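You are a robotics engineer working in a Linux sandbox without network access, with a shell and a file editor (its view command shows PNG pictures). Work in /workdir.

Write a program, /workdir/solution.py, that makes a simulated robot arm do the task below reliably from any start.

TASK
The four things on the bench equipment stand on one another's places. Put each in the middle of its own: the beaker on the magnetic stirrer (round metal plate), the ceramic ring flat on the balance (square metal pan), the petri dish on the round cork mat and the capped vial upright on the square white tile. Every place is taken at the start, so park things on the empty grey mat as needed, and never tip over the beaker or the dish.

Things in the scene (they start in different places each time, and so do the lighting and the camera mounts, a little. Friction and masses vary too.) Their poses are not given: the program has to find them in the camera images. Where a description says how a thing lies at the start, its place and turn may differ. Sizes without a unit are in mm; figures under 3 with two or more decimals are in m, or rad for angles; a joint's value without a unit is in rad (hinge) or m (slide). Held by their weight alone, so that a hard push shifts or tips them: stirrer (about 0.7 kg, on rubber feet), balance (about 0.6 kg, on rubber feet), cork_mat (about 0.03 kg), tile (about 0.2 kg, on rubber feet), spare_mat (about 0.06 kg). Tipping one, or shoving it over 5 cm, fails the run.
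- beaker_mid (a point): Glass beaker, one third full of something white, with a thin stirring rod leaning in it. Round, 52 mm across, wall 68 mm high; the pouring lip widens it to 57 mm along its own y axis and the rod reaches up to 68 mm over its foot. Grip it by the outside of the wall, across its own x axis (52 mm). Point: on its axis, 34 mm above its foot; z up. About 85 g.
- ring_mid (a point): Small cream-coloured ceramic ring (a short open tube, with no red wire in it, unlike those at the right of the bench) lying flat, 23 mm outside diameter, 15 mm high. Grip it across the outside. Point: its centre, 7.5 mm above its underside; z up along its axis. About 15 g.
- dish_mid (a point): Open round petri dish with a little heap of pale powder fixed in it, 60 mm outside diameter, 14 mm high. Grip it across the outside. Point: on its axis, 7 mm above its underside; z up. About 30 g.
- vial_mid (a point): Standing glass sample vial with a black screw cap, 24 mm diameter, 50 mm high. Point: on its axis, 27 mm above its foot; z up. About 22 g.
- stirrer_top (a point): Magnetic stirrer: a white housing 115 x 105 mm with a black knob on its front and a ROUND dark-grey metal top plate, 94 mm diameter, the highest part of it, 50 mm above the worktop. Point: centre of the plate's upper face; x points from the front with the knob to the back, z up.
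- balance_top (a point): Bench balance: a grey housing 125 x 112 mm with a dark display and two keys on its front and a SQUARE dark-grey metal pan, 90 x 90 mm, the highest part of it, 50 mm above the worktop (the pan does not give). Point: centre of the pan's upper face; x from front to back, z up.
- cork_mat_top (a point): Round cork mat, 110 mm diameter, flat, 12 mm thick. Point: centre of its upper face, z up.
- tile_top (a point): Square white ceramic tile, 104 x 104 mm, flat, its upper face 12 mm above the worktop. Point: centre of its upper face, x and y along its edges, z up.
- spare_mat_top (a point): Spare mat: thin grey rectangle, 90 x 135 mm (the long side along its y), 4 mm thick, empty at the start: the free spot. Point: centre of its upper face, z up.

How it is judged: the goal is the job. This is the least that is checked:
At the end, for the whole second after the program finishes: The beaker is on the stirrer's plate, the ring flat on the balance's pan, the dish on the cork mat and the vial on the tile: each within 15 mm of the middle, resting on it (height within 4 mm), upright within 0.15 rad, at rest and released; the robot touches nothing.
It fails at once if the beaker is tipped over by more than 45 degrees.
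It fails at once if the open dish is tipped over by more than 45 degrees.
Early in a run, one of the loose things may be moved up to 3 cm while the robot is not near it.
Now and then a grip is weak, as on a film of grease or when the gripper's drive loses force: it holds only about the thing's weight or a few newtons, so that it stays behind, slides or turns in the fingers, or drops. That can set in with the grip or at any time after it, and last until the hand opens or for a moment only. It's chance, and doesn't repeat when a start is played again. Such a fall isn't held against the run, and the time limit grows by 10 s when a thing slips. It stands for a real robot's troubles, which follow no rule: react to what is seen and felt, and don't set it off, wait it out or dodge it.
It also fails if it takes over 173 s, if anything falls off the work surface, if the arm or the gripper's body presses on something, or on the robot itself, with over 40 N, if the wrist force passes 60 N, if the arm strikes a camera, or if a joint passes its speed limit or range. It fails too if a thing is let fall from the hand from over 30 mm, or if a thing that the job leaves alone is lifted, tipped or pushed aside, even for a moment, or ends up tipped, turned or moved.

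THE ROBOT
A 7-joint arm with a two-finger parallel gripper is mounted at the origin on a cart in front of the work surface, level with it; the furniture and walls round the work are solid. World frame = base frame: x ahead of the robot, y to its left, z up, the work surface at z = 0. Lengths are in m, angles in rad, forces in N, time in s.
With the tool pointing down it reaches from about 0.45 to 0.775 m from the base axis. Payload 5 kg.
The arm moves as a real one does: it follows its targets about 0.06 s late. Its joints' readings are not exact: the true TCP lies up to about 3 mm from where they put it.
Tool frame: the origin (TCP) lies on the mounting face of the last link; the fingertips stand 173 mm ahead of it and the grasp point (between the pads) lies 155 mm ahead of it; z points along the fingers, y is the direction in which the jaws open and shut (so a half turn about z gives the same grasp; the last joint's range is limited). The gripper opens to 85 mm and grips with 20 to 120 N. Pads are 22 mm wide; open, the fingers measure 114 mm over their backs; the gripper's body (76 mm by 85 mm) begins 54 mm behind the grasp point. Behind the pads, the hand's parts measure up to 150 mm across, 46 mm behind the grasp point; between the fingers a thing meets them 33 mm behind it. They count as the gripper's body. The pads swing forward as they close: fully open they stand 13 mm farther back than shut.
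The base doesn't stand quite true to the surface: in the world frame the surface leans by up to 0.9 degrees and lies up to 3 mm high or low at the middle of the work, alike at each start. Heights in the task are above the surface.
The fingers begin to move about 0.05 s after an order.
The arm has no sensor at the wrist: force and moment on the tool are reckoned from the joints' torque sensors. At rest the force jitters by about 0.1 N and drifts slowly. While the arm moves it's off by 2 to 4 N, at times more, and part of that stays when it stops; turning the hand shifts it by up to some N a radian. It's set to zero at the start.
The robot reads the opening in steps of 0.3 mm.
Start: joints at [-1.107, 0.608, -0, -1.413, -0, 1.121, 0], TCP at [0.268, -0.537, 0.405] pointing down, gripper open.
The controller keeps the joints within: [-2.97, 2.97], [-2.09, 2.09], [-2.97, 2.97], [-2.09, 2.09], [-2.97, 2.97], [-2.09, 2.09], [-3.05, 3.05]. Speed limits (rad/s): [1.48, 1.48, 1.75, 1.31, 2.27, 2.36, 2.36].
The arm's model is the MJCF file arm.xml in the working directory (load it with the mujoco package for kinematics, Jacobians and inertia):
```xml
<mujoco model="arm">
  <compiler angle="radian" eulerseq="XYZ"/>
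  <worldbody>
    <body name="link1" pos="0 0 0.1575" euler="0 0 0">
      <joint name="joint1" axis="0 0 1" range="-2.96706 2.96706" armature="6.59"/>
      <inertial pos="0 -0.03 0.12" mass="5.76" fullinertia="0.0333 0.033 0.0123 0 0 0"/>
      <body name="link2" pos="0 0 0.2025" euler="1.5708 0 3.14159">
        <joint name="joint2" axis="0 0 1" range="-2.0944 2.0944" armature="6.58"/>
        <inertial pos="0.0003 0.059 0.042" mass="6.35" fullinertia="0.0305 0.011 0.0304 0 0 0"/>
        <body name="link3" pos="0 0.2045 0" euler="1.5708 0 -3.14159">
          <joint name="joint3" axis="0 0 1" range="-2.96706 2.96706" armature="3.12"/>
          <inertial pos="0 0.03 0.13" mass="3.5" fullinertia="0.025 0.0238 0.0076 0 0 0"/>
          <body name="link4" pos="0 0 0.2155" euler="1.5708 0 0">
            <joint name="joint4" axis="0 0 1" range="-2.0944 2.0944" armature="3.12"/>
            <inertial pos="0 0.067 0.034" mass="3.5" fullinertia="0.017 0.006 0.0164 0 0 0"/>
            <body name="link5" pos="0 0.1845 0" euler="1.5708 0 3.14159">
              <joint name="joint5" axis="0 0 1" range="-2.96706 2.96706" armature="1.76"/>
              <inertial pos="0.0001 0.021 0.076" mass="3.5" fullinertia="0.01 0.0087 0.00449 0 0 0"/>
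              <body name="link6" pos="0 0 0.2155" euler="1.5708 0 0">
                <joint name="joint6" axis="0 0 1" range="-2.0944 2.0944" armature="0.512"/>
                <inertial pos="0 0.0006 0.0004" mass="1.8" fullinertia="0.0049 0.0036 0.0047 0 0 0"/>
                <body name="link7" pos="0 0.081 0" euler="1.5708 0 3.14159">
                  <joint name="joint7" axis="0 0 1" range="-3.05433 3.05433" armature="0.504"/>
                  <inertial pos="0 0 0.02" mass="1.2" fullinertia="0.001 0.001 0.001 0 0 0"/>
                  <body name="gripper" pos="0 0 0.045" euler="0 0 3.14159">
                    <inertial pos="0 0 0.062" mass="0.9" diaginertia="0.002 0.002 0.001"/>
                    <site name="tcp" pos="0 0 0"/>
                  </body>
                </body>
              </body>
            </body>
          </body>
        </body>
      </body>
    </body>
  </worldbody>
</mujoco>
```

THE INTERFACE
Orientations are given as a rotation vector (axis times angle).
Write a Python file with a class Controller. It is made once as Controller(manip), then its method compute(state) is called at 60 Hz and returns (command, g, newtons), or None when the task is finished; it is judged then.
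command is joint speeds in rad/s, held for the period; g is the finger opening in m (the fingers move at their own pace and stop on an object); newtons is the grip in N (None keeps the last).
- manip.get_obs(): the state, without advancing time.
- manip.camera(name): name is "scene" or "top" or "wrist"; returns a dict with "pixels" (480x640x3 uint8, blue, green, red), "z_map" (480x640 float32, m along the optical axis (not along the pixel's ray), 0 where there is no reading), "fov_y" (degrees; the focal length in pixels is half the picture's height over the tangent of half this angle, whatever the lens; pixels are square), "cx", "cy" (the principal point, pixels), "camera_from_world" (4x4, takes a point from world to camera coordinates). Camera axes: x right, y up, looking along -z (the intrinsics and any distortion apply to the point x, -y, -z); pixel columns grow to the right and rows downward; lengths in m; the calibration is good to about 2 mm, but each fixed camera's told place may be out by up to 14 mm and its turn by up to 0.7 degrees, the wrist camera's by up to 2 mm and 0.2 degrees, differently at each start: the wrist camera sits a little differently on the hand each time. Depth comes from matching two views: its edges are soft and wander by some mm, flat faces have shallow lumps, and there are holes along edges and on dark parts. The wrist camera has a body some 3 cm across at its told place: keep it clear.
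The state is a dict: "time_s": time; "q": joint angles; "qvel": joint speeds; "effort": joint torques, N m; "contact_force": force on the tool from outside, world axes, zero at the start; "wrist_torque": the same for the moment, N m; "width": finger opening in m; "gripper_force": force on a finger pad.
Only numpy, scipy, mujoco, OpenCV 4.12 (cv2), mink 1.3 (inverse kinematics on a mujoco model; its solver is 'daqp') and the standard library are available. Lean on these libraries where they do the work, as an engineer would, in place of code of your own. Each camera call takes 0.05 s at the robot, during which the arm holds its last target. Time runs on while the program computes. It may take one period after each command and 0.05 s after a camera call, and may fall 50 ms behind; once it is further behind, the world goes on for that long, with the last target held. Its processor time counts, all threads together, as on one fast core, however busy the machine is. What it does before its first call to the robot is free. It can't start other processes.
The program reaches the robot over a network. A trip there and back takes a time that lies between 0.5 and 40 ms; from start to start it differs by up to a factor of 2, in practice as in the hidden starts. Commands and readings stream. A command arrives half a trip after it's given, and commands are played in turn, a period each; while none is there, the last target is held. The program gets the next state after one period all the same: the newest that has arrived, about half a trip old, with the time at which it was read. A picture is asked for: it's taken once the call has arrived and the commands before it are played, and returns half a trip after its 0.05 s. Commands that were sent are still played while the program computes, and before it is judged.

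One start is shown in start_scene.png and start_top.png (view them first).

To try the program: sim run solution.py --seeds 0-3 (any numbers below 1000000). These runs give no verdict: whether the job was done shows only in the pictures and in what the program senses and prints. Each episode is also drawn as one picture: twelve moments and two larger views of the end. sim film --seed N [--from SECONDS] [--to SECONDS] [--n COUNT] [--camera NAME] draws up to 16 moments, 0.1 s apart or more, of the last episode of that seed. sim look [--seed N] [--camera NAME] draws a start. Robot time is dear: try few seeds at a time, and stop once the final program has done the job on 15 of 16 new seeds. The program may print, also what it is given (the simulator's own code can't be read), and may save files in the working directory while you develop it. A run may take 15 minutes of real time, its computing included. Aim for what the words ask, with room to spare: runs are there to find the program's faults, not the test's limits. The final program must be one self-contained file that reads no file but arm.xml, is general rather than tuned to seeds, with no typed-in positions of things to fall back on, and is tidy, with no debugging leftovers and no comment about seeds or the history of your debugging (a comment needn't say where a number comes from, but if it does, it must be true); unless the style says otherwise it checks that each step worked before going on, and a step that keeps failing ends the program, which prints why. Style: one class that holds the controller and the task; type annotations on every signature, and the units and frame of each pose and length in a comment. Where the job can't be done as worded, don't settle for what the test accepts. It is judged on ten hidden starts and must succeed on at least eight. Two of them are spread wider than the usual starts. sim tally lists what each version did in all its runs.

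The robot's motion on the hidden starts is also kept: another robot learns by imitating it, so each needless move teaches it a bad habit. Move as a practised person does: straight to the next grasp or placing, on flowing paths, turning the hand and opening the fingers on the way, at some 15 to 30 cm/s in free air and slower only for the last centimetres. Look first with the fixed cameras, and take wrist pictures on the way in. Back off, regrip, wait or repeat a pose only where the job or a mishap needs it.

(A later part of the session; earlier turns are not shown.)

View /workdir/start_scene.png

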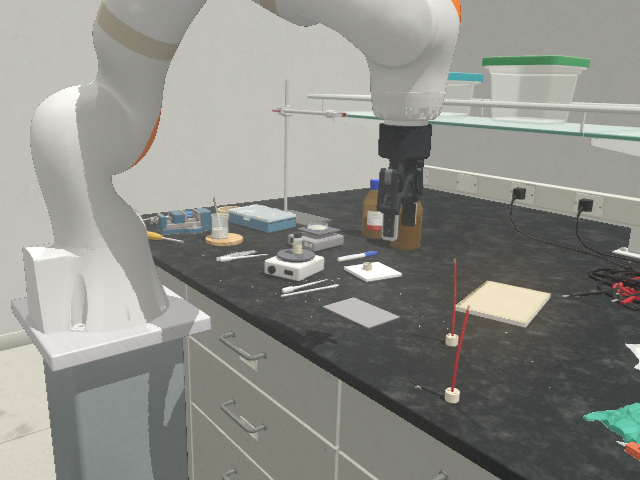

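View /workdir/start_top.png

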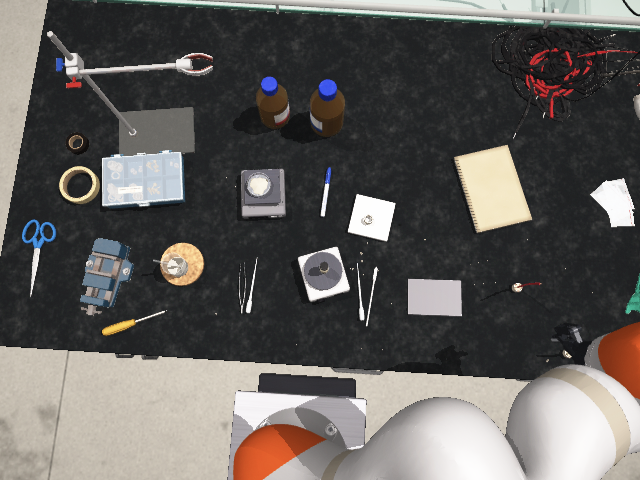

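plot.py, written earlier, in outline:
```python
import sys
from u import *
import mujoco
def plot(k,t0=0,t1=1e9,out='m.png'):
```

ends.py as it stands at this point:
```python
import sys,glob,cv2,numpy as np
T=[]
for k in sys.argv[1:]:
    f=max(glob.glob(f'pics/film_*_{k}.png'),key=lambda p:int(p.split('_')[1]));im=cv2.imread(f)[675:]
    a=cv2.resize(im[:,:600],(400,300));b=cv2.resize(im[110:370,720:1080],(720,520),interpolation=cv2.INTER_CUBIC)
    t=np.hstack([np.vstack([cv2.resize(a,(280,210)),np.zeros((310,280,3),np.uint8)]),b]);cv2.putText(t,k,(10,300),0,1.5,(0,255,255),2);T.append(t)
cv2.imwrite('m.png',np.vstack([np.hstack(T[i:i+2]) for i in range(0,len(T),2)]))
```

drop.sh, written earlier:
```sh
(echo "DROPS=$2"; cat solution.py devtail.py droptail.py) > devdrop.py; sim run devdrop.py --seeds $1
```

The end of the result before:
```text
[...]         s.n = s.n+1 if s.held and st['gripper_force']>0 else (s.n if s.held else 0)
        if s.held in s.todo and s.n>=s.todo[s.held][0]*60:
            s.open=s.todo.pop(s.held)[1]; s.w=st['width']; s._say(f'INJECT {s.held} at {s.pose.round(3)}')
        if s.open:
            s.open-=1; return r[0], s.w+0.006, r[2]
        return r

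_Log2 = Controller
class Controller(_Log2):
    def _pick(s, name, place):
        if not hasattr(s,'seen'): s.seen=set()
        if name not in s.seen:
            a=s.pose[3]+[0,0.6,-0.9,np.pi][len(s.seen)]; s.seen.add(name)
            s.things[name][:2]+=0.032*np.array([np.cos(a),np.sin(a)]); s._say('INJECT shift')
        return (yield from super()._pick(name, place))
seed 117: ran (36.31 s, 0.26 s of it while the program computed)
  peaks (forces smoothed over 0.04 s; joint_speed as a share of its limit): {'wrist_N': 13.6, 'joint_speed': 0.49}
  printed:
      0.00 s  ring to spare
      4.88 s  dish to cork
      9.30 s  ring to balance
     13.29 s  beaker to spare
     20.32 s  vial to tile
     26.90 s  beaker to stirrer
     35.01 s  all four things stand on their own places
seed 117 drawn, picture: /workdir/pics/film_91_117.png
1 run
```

```bash
cd /workdir && sh drop.sh 114 "dict(ring=(0.45,12),vial=(0.6,12))"; sh drop.sh 119 "dict(vial=(1.3,12))"
```

```text
seed 114: ran (42.98 s, 0.49 s of it while the program computed)
  peaks (forces smoothed over 0.04 s; joint_speed as a share of its limit): {'wrist_N': 8.63, 'joint_speed': 0.71}
  printed:
      0.00 s  ring to spare
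      3.16 s  INJECT ring at [ 0.517 -0.267  0.046 -1.107  0.     0.051]
      3.51 s  ring: slipped from the fingers
      7.39 s  dish to cork
     12.12 s  beaker to stirrer
     17.26 s  vial to tile
     20.30 s  INJECT vial at [ 0.502  0.204  0.117 -1.922 -0.     0.052]
     20.65 s  vial: slipped from the fingers
     30.11 s  vial: not yet upright in the middle
     30.84 s  vial: no room for the hand
     35.52 s  vial: has slid or turned in the fingers
     36.40 s  ring to balance
     41.42 s  all four things stand on their own places
    dump 28
seed 114 drawn, picture: /workdir/pics/film_92_114.png
1 run
seed 119: ran (14.07 s, 0.37 s of it while the program computed)
  peaks (forces smoothed over 0.04 s; joint_speed as a share of its limit): {'wrist_N': 6.98, 'joint_speed': 0.41}
  printed:
      0.00 s  ring to spare
      4.68 s  vial to tile
      7.97 s  INJECT vial at [ 0.488 -0.217  0.098 -1.369  0.     0.052]
      8.32 s  vial: slipped from the fingers
     10.75 s  vial: no room for the hand
     11.28 s  vial: no room for the hand
     11.82 s  vial: no room for the hand
     12.34 s  vial: no room for the hand
     12.34 s  giving up: the vial cannot be moved
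    dump 29
seed 119 drawn, picture: /workdir/pics/film_93_119.png
1 run
```

```bash
cd /workdir && python -c "
from plot import *
d=load(29)
for i,s in enumerate(d['shots']): print(i,s['camera'],round(s['t'],1),s['pose'].round(3),s['things'].get('vial',np.zeros(1)).round(3))
n=len(d['shots']);shots(29,[n-12,n-9,n-1],full=True)"
```

View /workdir/m2.png

```text
0 wrist 0.0 [ 0.268 -0.537  0.232 -1.107  0.     0.085] [0.]
1 top 0.0 [ 0.268 -0.537  0.232 -1.107  0.     0.085] [0.]
2 wrist 1.6 [ 0.478 -0.416  0.085 -1.107  0.     0.051] [0.49  0.037 0.05  0.    0.   ]
3 wrist 3.9 [ 0.554 -0.182  0.033 -1.369  0.     0.051] [0.485 0.024 0.05  0.    0.   ]
4 wrist 4.7 [ 0.559 -0.174  0.009 -1.369 -0.     0.051] [0.485 0.024 0.05  0.    0.   ]
5 wrist 5.9 [ 0.487  0.017  0.134 -1.369 -0.     0.052] [0.485 0.024 0.05  0.    0.   ]
6 wrist 8.7 [ 0.489 -0.309  0.094 -1.369  0.     0.052] [ 0.489 -0.309  0.067  0.202  0.   ]
7 wrist 9.0 [ 0.489 -0.309  0.094 -1.369  0.     0.052] [ 0.466 -0.302  0.014 -2.727  1.571]
8 wrist 9.3 [ 0.489 -0.309  0.094 -1.369  0.     0.052] [ 0.472 -0.312  0.014 -2.726  1.571]
9 wrist 9.6 [ 0.489 -0.309  0.094 -1.369  0.     0.052] [ 0.475 -0.319  0.014 -2.715  1.571]
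10 wrist 9.9 [ 0.489 -0.309  0.094 -1.369  0.     0.052] [ 0.475 -0.322  0.014 -2.731  1.571]
11 wrist 10.8 [ 0.47  -0.321  0.076 -2.052 -0.395  0.052] [ 0.476 -0.322  0.014 -2.726  1.571]
12 wrist 11.2 [ 0.47  -0.321  0.094 -2.052 -0.395  0.052] [ 0.477 -0.32   0.014 -2.716  1.571]
13 wrist 11.3 [ 0.47  -0.321  0.093 -2.065 -0.403  0.052] [ 0.478 -0.319  0.014 -2.716  1.571]
14 wrist 11.7 [ 0.47  -0.321  0.094 -2.065 -0.403  0.052] [ 0.478 -0.319  0.014 -2.708  1.571]
15 wrist 11.8 [ 0.47  -0.321  0.093 -2.078 -0.411  0.052] [ 0.478 -0.319  0.014 -2.711  1.571]
16 wrist 12.2 [ 0.47  -0.321  0.094 -2.078 -0.411  0.052] [ 0.478 -0.32   0.014 -2.72   1.571]
17 wrist 12.3 [ 0.469 -0.321  0.093 -2.087 -0.416  0.052] [ 0.478 -0.32   0.014 -2.725  1.571]
```

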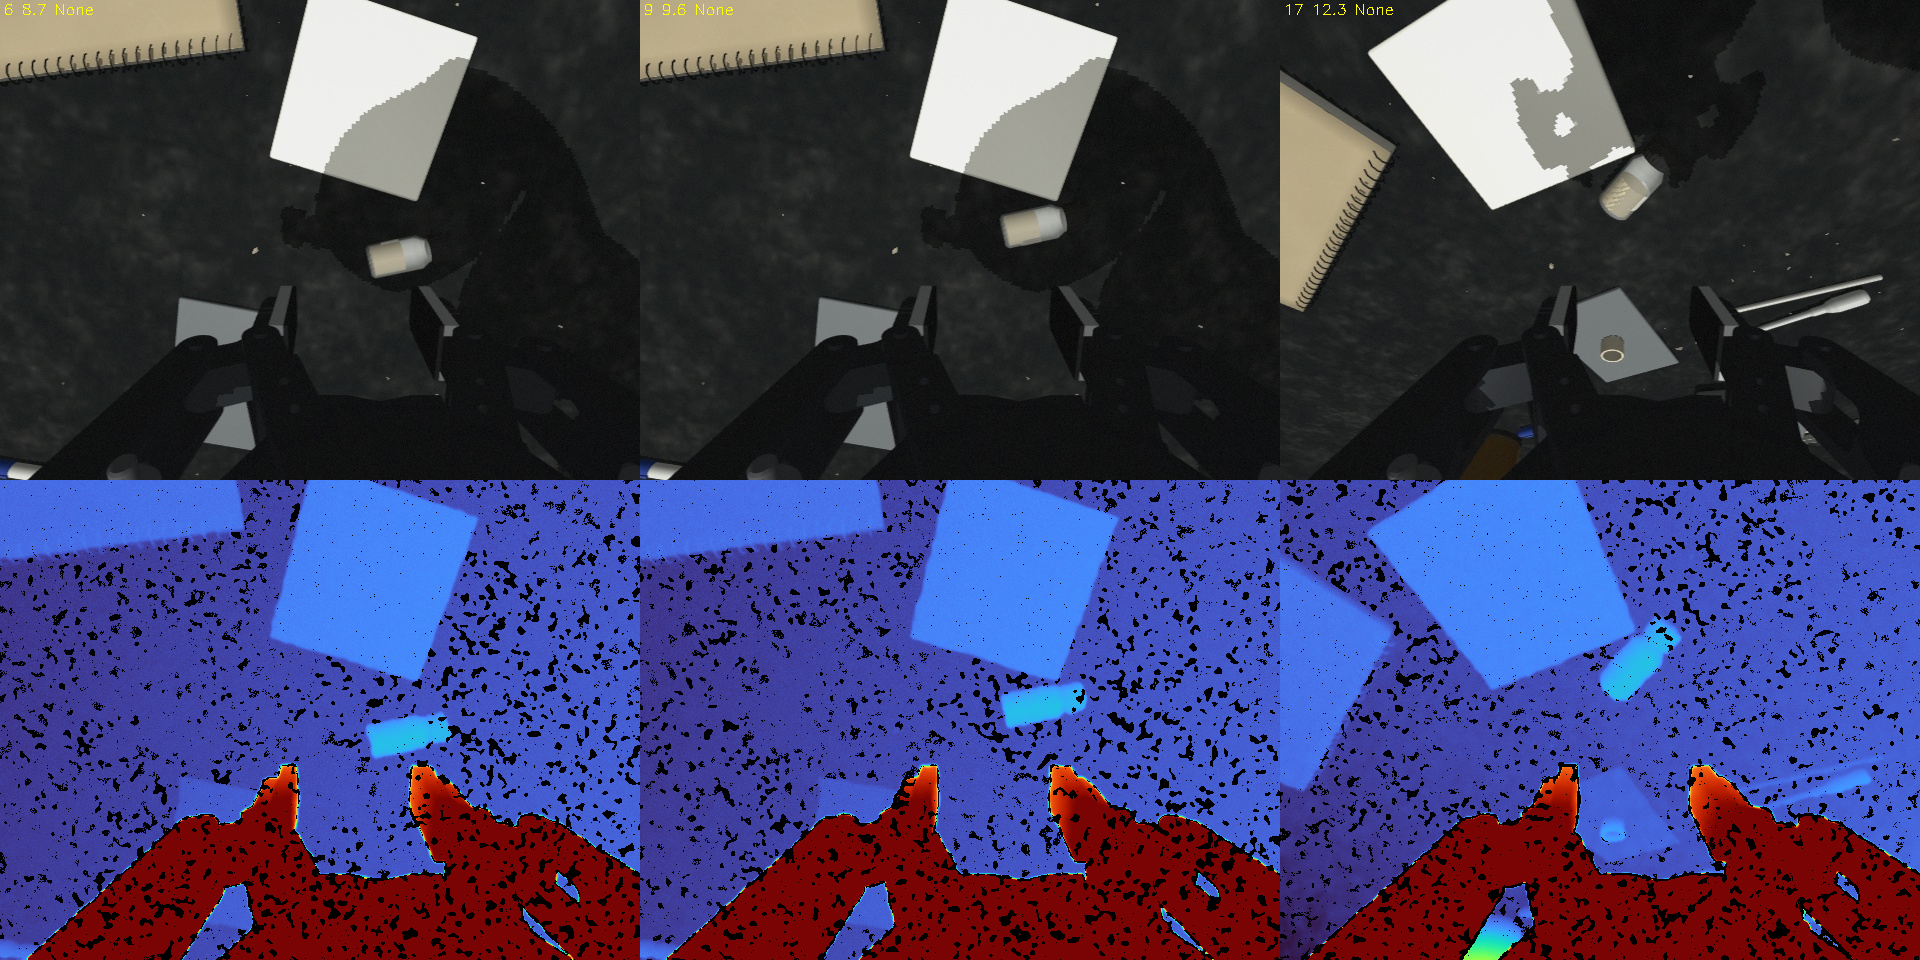

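```bash
cd /workdir && md5sum solution.py; sim run solution.py --seeds 120-123 && python ends.py 120 121 122 123
```

View /workdir/m.png

```text
115e402e48161407ef2dde20d517c69c  solution.py
seed 120: ran (33.97 s, 0.28 s of it while the program computed)
  peaks (forces smoothed over 0.04 s; joint_speed as a share of its limit): {'wrist_N': 11.97, 'joint_speed': 0.65}
  printed:
      0.00 s  vial to spare
      4.90 s  beaker to stirrer
     11.53 s  vial to tile
     16.66 s  ring to spare
     19.08 s  ring: slipped from the fingers
     23.35 s  dish to cork
     27.39 s  ring to balance
     32.67 s  all four things stand on their own places
seed 121: ran (39.75 s, 0.3 s of it while the program computed)
  peaks (forces smoothed over 0.04 s; joint_speed as a share of its limit): {'wrist_N': 10.89, 'joint_speed': 0.7}
  printed:
      0.00 s  dish to spare
      5.96 s  beaker to stirrer
     12.00 s  dish to cork
     18.36 s  ring to spare
     25.28 s  vial to tile
     31.04 s  ring to balance
     38.45 s  all four things stand on their own places
seed 122: ran (27.61 s, 0.28 s of it while the program computed)
  peaks (forces smoothed over 0.04 s; joint_speed as a share of its limit): {'wrist_N': 16.45, 'joint_speed': 0.68}
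  printed:
      0.00 s  dish to spare
      4.52 s  ring to balance
      8.61 s  vial to tile
     15.84 s  beaker to stirrer
     21.25 s  dish to cork
     26.31 s  all four things stand on their own places
seed 123: ran (28.1 s, 0.27 s of it while the program computed)
  peaks (forces smoothed over 0.04 s; joint_speed as a share of its limit): {'wrist_N': 11.43, 'joint_speed': 0.69}
  printed:
      0.00 s  dish to spare
      5.56 s  ring to balance
     10.07 s  vial to tile
     14.58 s  beaker to stirrer
     21.64 s  dish to cork
     26.80 s  all four things stand on their own places
seed 120 drawn, picture: /workdir/pics/film_97_120.png
seed 121 drawn, picture: /workdir/pics/film_97_121.png
seed 122 drawn, picture: /workdir/pics/film_97_122.png
seed 123 drawn, picture: /workdir/pics/film_97_123.png
4 run
```

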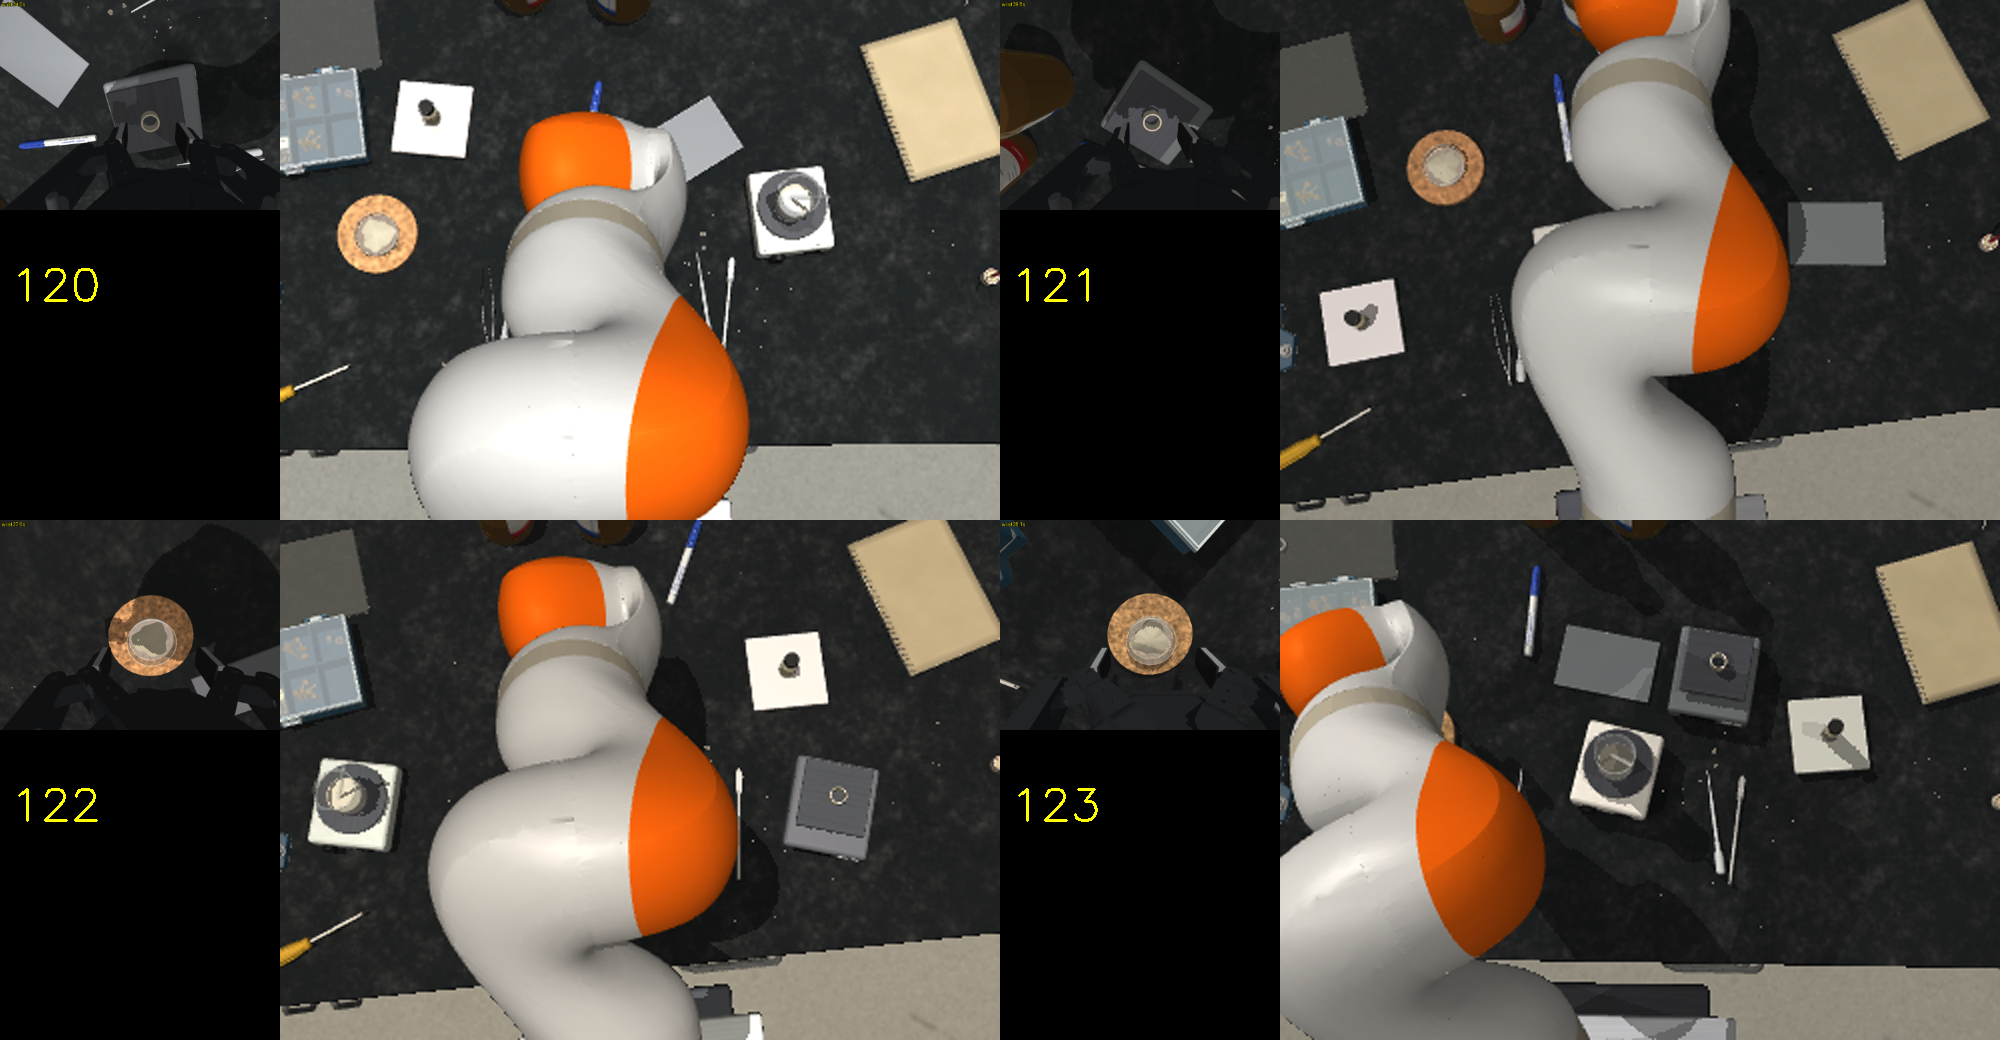

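```bash
cd /workdir && sim film --seed 120 --from 18.2 --to 21.2 --n 12 --camera wrist; cp $(ls -t pics/part_*_120.png | head -1) m0.png; sim run solution.py --seeds 124-127 && python ends.py 124 125 126 127
```

View /workdir/m0.png

View /workdir/m.png

```text
picture: /workdir/pics/part_4_120.png
seed 124: ran (33.54 s, 0.26 s of it while the program computed)
  peaks (forces smoothed over 0.04 s; joint_speed as a share of its limit): {'wrist_N': 13.0, 'joint_speed': 0.71}
  printed:
      0.00 s  vial to spare
      6.23 s  ring to balance
     10.90 s  vial to tile
     16.46 s  dish to spare
     21.01 s  beaker to stirrer
     27.07 s  dish to cork
     32.24 s  all four things stand on their own places
seed 125: ran (27.82 s, 0.27 s of it while the program computed)
  peaks (forces smoothed over 0.04 s; joint_speed as a share of its limit): {'wrist_N': 9.75, 'joint_speed': 0.48}
  printed:
      0.00 s  vial to spare
      5.83 s  beaker to stirrer
     11.72 s  dish to cork
     16.48 s  ring to balance
     21.26 s  vial to tile
     26.52 s  all four things stand on their own places
seed 126: ran (32.57 s, 0.26 s of it while the program computed)
  peaks (forces smoothed over 0.04 s; joint_speed as a share of its limit): {'wrist_N': 13.69, 'joint_speed': 0.71}
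  printed:
      0.00 s  ring to spare
      4.87 s  vial to tile
     10.12 s  ring to balance
     14.54 s  beaker to spare
     20.15 s  dish to cork
     24.77 s  dish: has slid or turned in the fingers
     25.34 s  beaker to stirrer
     31.27 s  all four things stand on their own places
seed 127: ran (36.78 s, 0.28 s of it while the program computed)
  peaks (forces smoothed over 0.04 s; joint_speed as a share of its limit): {'wrist_N': 13.53, 'joint_speed': 0.64}
  printed:
      0.00 s  beaker to spare
      6.49 s  dish to cork
     12.68 s  beaker to stirrer
     19.27 s  ring to spare
     24.38 s  vial to tile
     29.49 s  ring to balance
     35.48 s  all four things stand on their own places
seed 124 drawn, picture: /workdir/pics/film_101_124.png
seed 125 drawn, picture: /workdir/pics/film_101_125.png
seed 126 drawn, picture: /workdir/pics/film_101_126.png
seed 127 drawn, picture: /workdir/pics/film_101_127.png
4 run
```

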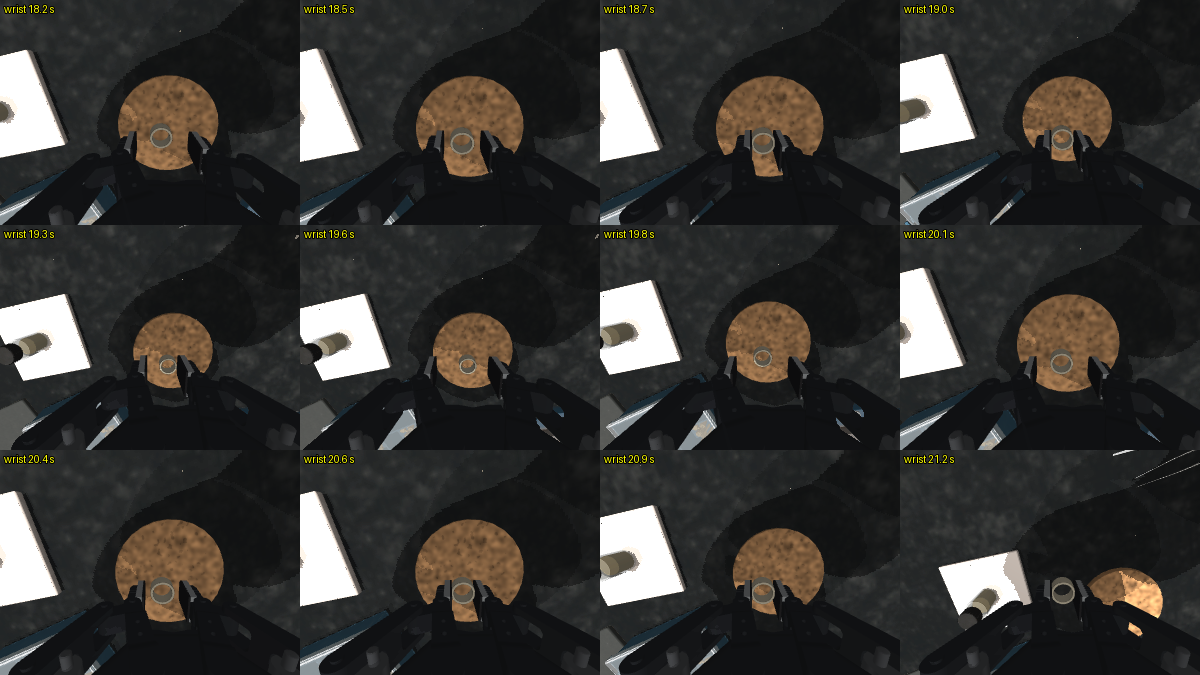

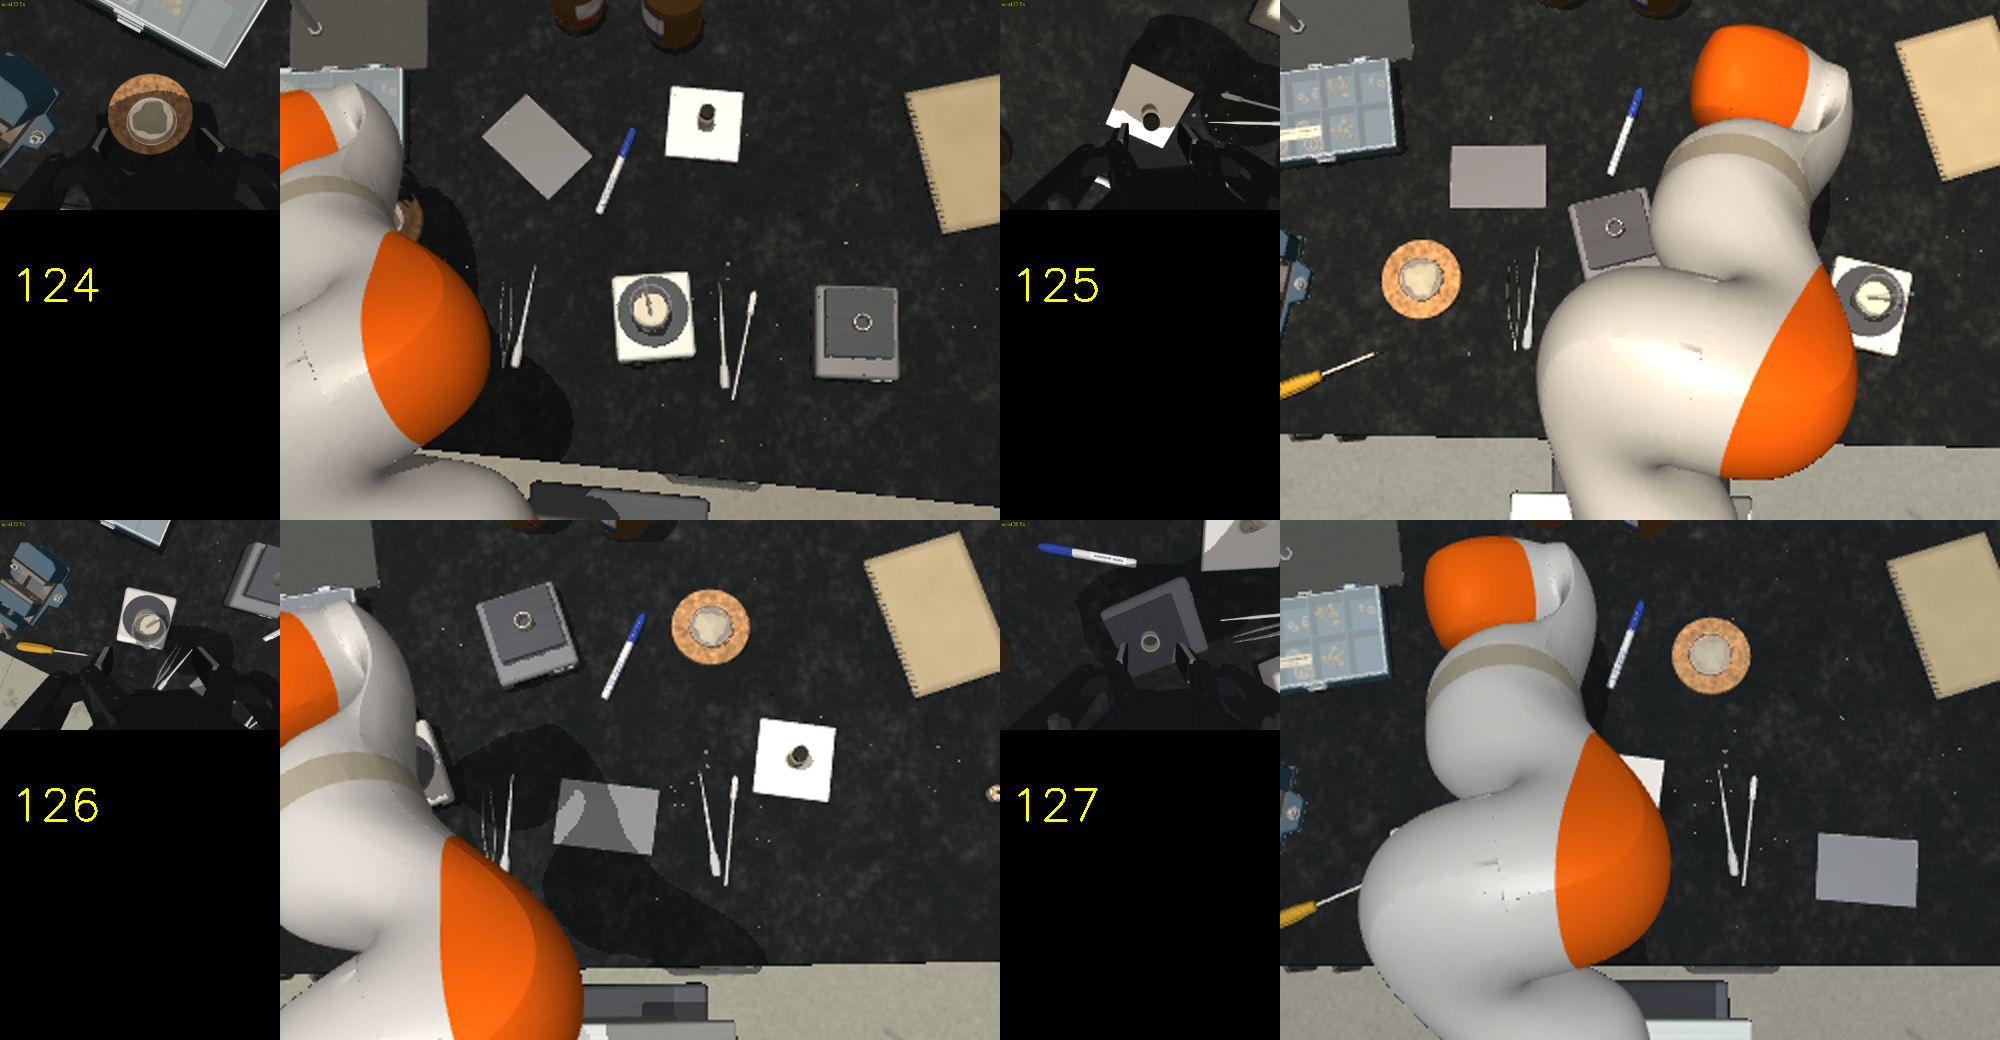

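```bash
cd /workdir && sim run solution.py --seeds 128-131 && python ends.py 128 129 130 131
```

View /workdir/m.png

```text
seed 128: ran (36.38 s, 0.27 s of it while the program computed)
  peaks (forces smoothed over 0.04 s; joint_speed as a share of its limit): {'wrist_N': 10.42, 'joint_speed': 0.63}
  printed:
      0.00 s  beaker to spare
      5.84 s  dish to cork
     10.47 s  beaker to stirrer
     16.07 s  ring to spare
     21.59 s  vial to tile
     27.77 s  ring to balance
     35.08 s  all four things stand on their own places
seed 129: ran (29.57 s, 0.28 s of it while the program computed)
  peaks (forces smoothed over 0.04 s; joint_speed as a share of its limit): {'wrist_N': 13.29, 'joint_speed': 0.58}
  printed:
      0.00 s  beaker to spare
      5.80 s  vial to tile
     12.43 s  ring to balance
     16.37 s  dish to cork
     20.73 s  beaker to stirrer
     28.27 s  all four things stand on their own places
seed 130: ran (40.93 s, 0.25 s of it while the program computed)
  peaks (forces smoothed over 0.04 s; joint_speed as a share of its limit): {'wrist_N': 12.51, 'joint_speed': 0.47}
  printed:
      0.00 s  beaker to spare
      7.31 s  dish to cork
     13.41 s  beaker to stirrer
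     20.62 s  beaker: not yet upright in the middle
     23.77 s  ring to spare
     29.46 s  vial to tile
     33.94 s  ring to balance
     39.63 s  all four things stand on their own places
seed 131: ran (30.08 s, 0.27 s of it while the program computed)
  peaks (forces smoothed over 0.04 s; joint_speed as a share of its limit): {'wrist_N': 11.09, 'joint_speed': 0.67}
  printed:
      0.00 s  beaker to spare
      8.21 s  vial to tile
     13.50 s  ring to balance
     19.08 s  ring: has slid or turned in the fingers
     19.83 s  dish to cork
     23.56 s  beaker to stirrer
     28.78 s  all four things stand on their own places
seed 128 drawn, picture: /workdir/pics/film_105_128.png
seed 129 drawn, picture: /workdir/pics/film_105_129.png
seed 130 drawn, picture: /workdir/pics/film_105_130.png
seed 131 drawn, picture: /workdir/pics/film_105_131.png
4 run
```

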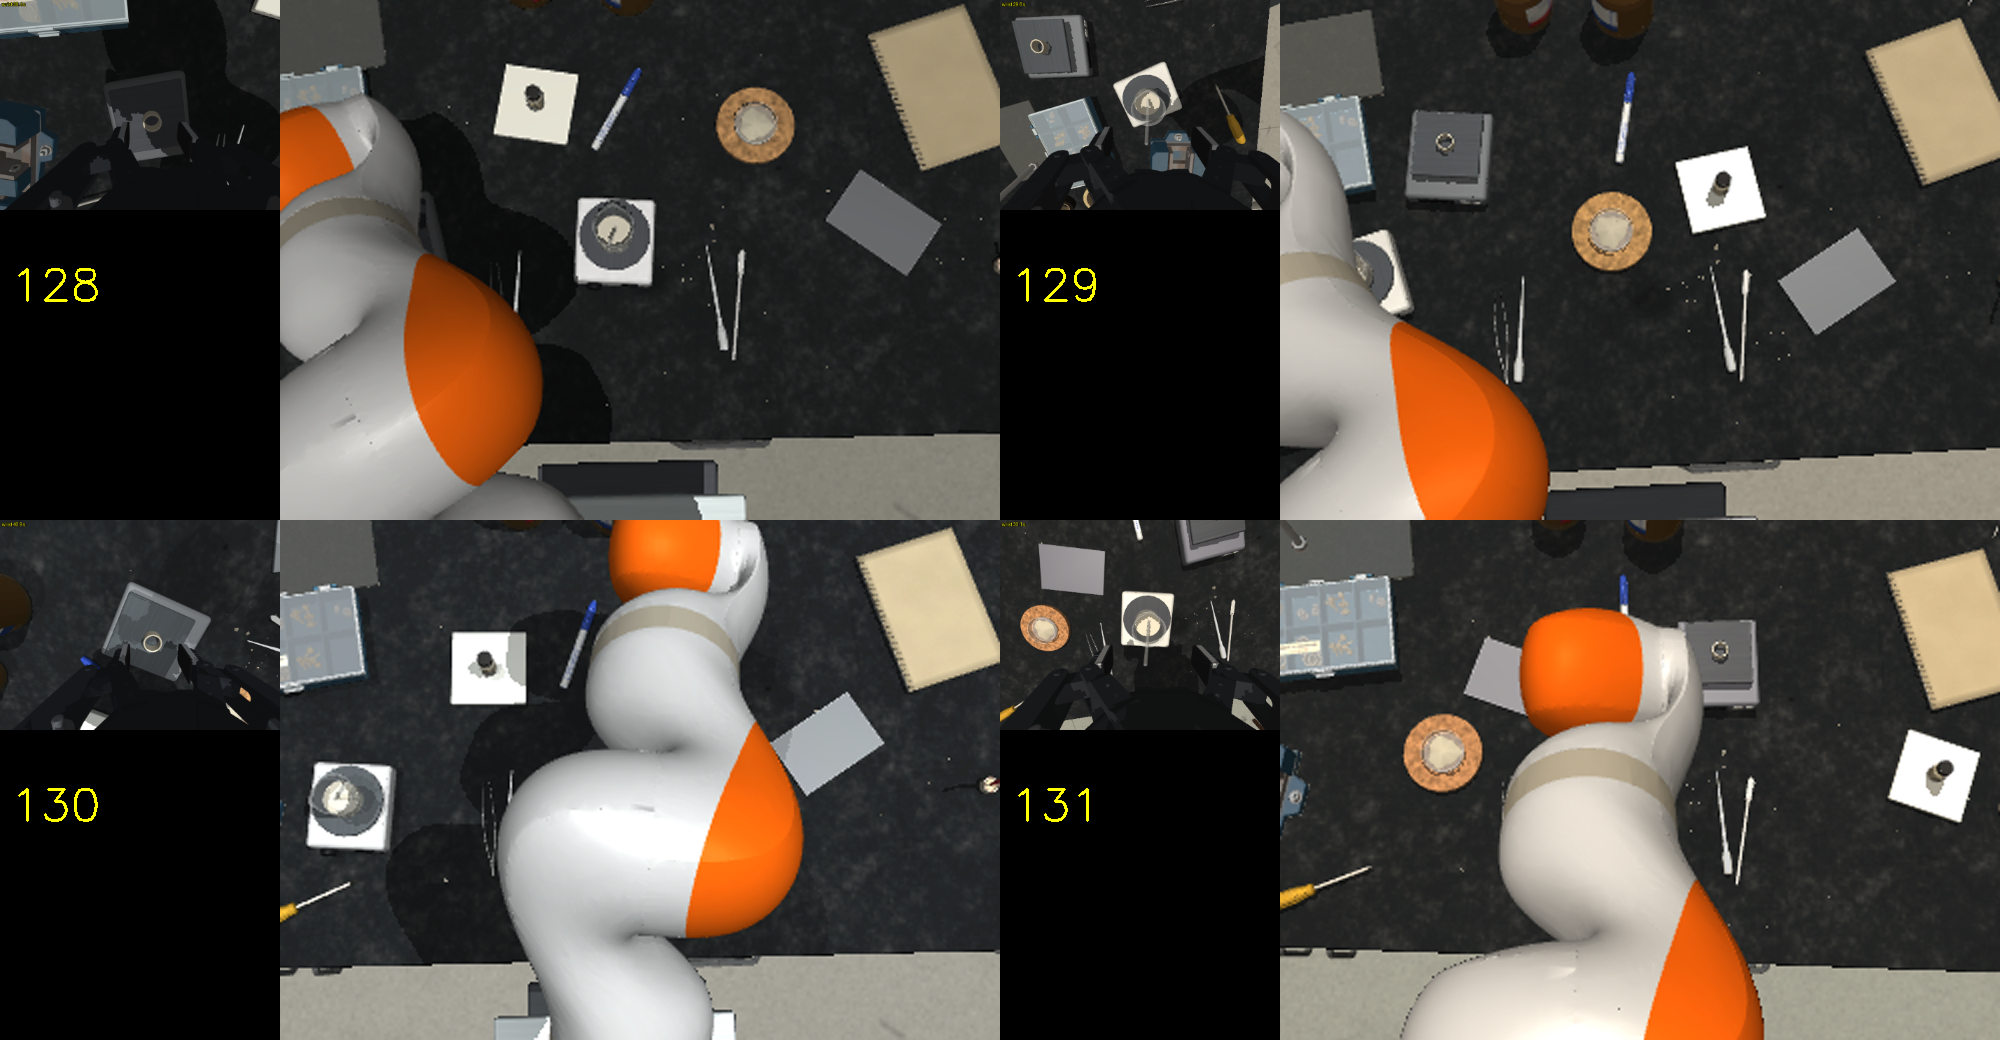

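```bash
cd /workdir && sim film --seed 130 --from 19.2 --to 23.7 --n 16 --camera wrist; cp $(ls -t pics/part_*_130.png | head -1) m0.png
```

View /workdir/m0.png

```text
picture: /workdir/pics/part_5_130.png
```

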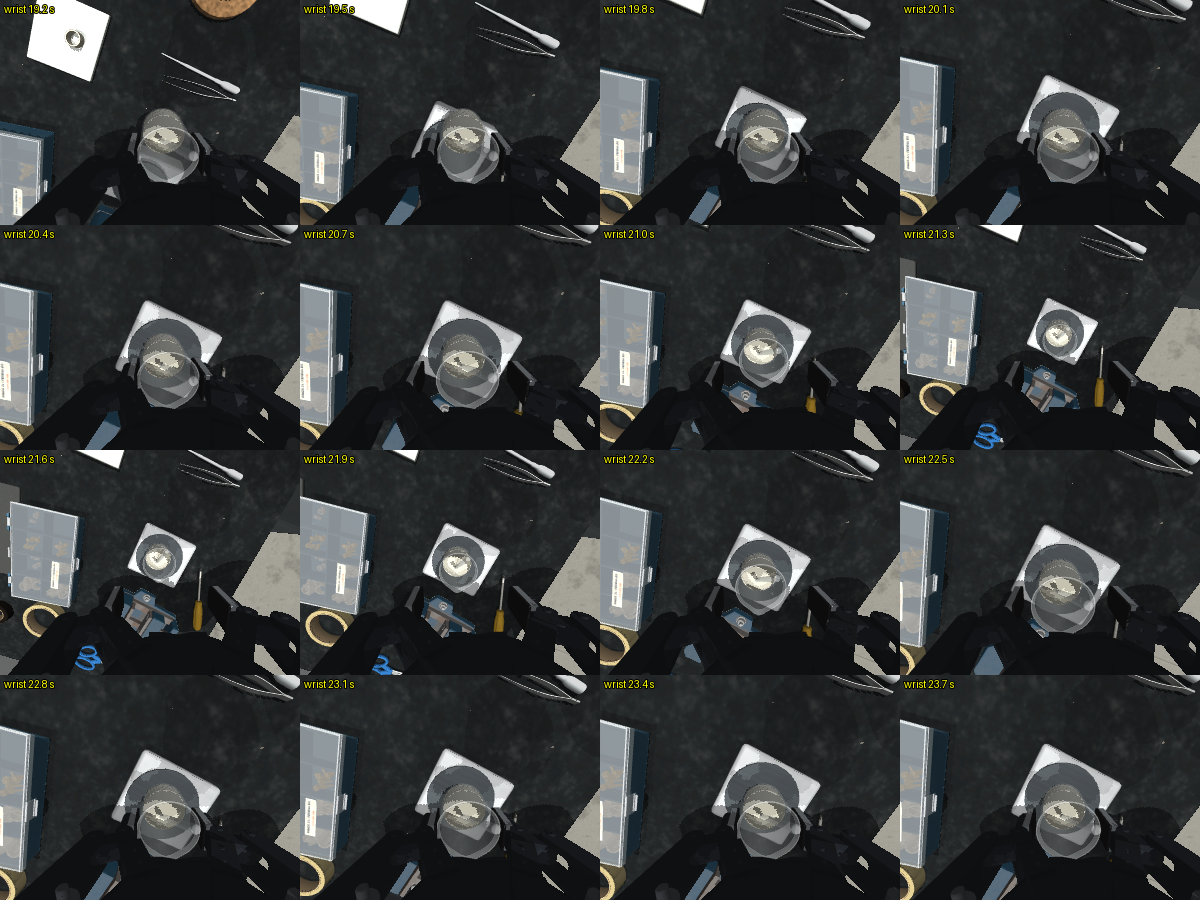

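```bash
cd /workdir && sim run solution.py --seeds 132-135 && python ends.py 132 133 134 135; md5sum solution.py; sim tally | tail -25
```

View /workdir/m.png

```text
seed 132: ran (28.72 s, 0.28 s of it while the program computed)
  peaks (forces smoothed over 0.04 s; joint_speed as a share of its limit): {'wrist_N': 10.4, 'joint_speed': 0.61}
  printed:
      0.00 s  dish to spare
      5.64 s  beaker to stirrer
     11.18 s  vial to tile
     18.27 s  ring to balance
     22.75 s  dish to cork
     27.43 s  all four things stand on their own places
seed 133: ran (38.08 s, 0.27 s of it while the program computed)
  peaks (forces smoothed over 0.04 s; joint_speed as a share of its limit): {'wrist_N': 10.66, 'joint_speed': 0.66}
  printed:
      0.00 s  dish to spare
      6.28 s  ring to balance
     11.63 s  dish to cork
     17.66 s  vial to spare
     22.62 s  beaker to stirrer
     29.44 s  vial to tile
     36.78 s  all four things stand on their own places
seed 134: ran (29.02 s, 0.28 s of it while the program computed)
  peaks (forces smoothed over 0.04 s; joint_speed as a share of its limit): {'wrist_N': 10.36, 'joint_speed': 0.57}
  printed:
      0.00 s  ring to spare
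      6.17 s  vial to tile
     11.36 s  beaker to stirrer
     16.61 s  dish to cork
     21.32 s  ring to balance
     27.73 s  all four things stand on their own places
seed 135: ran (35.44 s, 0.27 s of it while the program computed)
  peaks (forces smoothed over 0.04 s; joint_speed as a share of its limit): {'wrist_N': 12.3, 'joint_speed': 0.69}
  printed:
      0.00 s  dish to spare
      6.09 s  beaker to stirrer
     12.12 s  dish to cork
     19.43 s  ring to spare
     24.34 s  vial to tile
     28.85 s  ring to balance
     34.14 s  all four things stand on their own places
seed 132 drawn, picture: /workdir/pics/film_109_132.png
seed 133 drawn, picture: /workdir/pics/film_109_133.png
seed 134 drawn, picture: /workdir/pics/film_109_134.png
seed 135 drawn, picture: /workdir/pics/film_109_135.png
4 run
115e402e48161407ef2dde20d517c69c  solution.py
versions 1-16: 59 runs
version 17, dev.py: 8 runs, on seeds 40-47; peak wrist force 15 N, highest fall 0 mm, largest shift of a thing to be left alone 0 mm
version 18, solution.py: 4 runs, on seeds 100-103; peak wrist force 16 N, highest fall 0 mm, largest shift of a thing to be left alone 0 mm
version 19, solution.py: 4 runs, on seeds 104-107; peak wrist force 20 N, highest fall 0 mm, largest shift of a thing to be left alone 0 mm
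version 20, dev.py: 1 runs, on seeds 106; peak wrist force 14 N, highest fall 0 mm, largest shift of a thing to be left alone 0 mm
version 21, solution.py: 4 runs, on seeds 108-111; peak wrist force 18 N, highest fall 0 mm, largest shift of a thing to be left alone 0 mm
version 22, dev.py: 1 runs, on seeds 109; peak wrist force 4 N, highest fall 0 mm, largest shift of a thing to be left alone 0 mm
version 23, solution.py: 8 runs, on seeds 112-119; peak wrist force 16 N, highest fall 0 mm, largest shift of a thing to be left alone 0 mm
version 24, dev.py: 1 runs, on seeds 117; peak wrist force 4 N, highest fall 0 mm, largest shift of a thing to be left alone 0 mm
version 25, devshift.py: 1 runs, on seeds 117; peak wrist force 14 N, highest fall 0 mm, largest shift of a thing to be left alone 0 mm
version 26, devdrop.py: 1 runs, on seeds 114; peak wrist force 9 N, highest fall 78 mm, largest shift of a thing to be left alone 0 mm
version 27, devdrop.py: 1 runs, on seeds 119; peak wrist force 7 N, highest fall 57 mm, largest shift of a thing to be left alone 0 mm
version 28, solution.py as it stands: 16 runs, on seeds 120-135; peak wrist force 16 N, highest fall 12 mm, largest shift of a thing to be left alone 0 mm
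```

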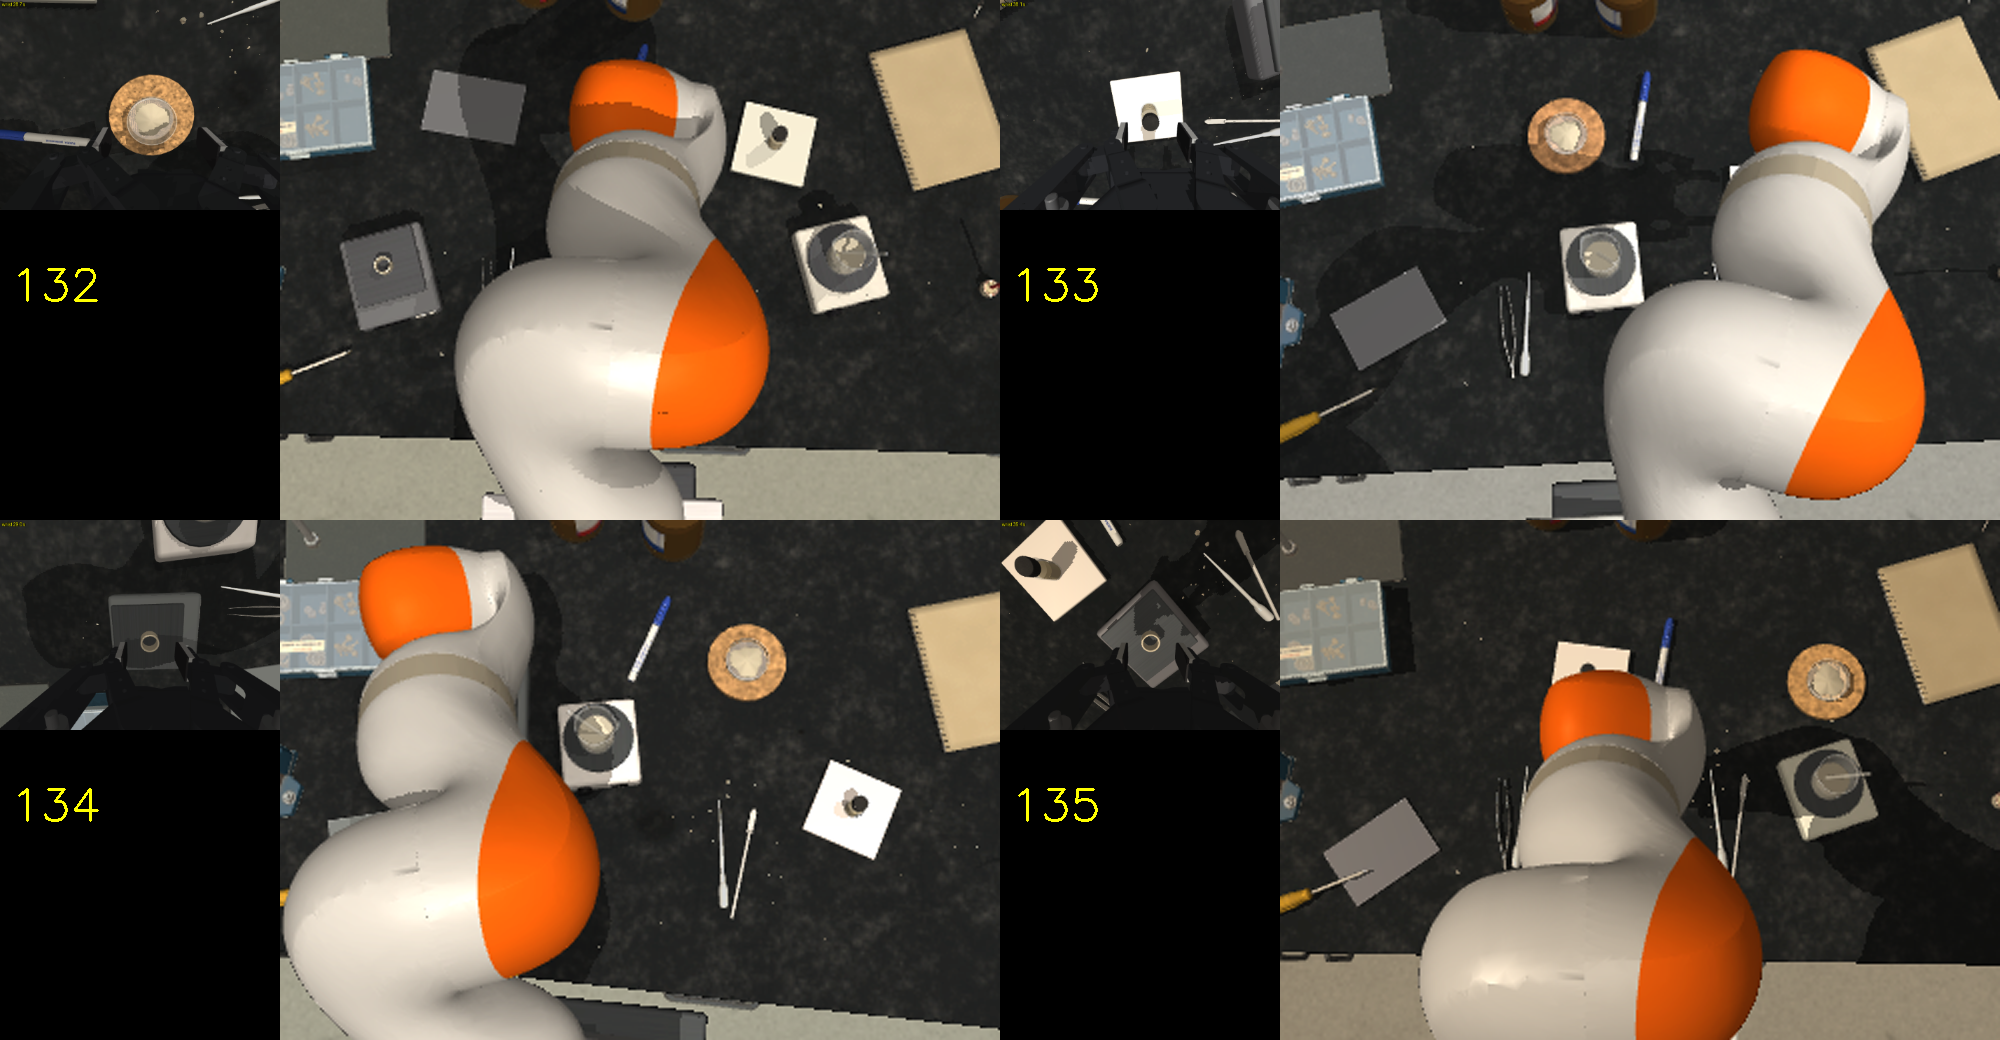

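```bash
cd /workdir && grep -nEi "dbg|seed|debug|open\(|pickle" solution.py; awk 'length>100' solution.py; python - <<'E'
import ast
t=ast.parse(open('solution.py').read())
print([n.name for n in t.body if isinstance(n,ast.ClassDef)],
 'unannotated:',[f.name for f in ast.walk(t) if isinstance(f,ast.FunctionDef) and (f.returns is None or any(a.annotation is None and a.arg!='self' for a in f.args.args))])
E
md5sum solution.py
```

```text
['Controller'] unannotated: []
115e402e48161407ef2dde20d517c69c  solution.py
```

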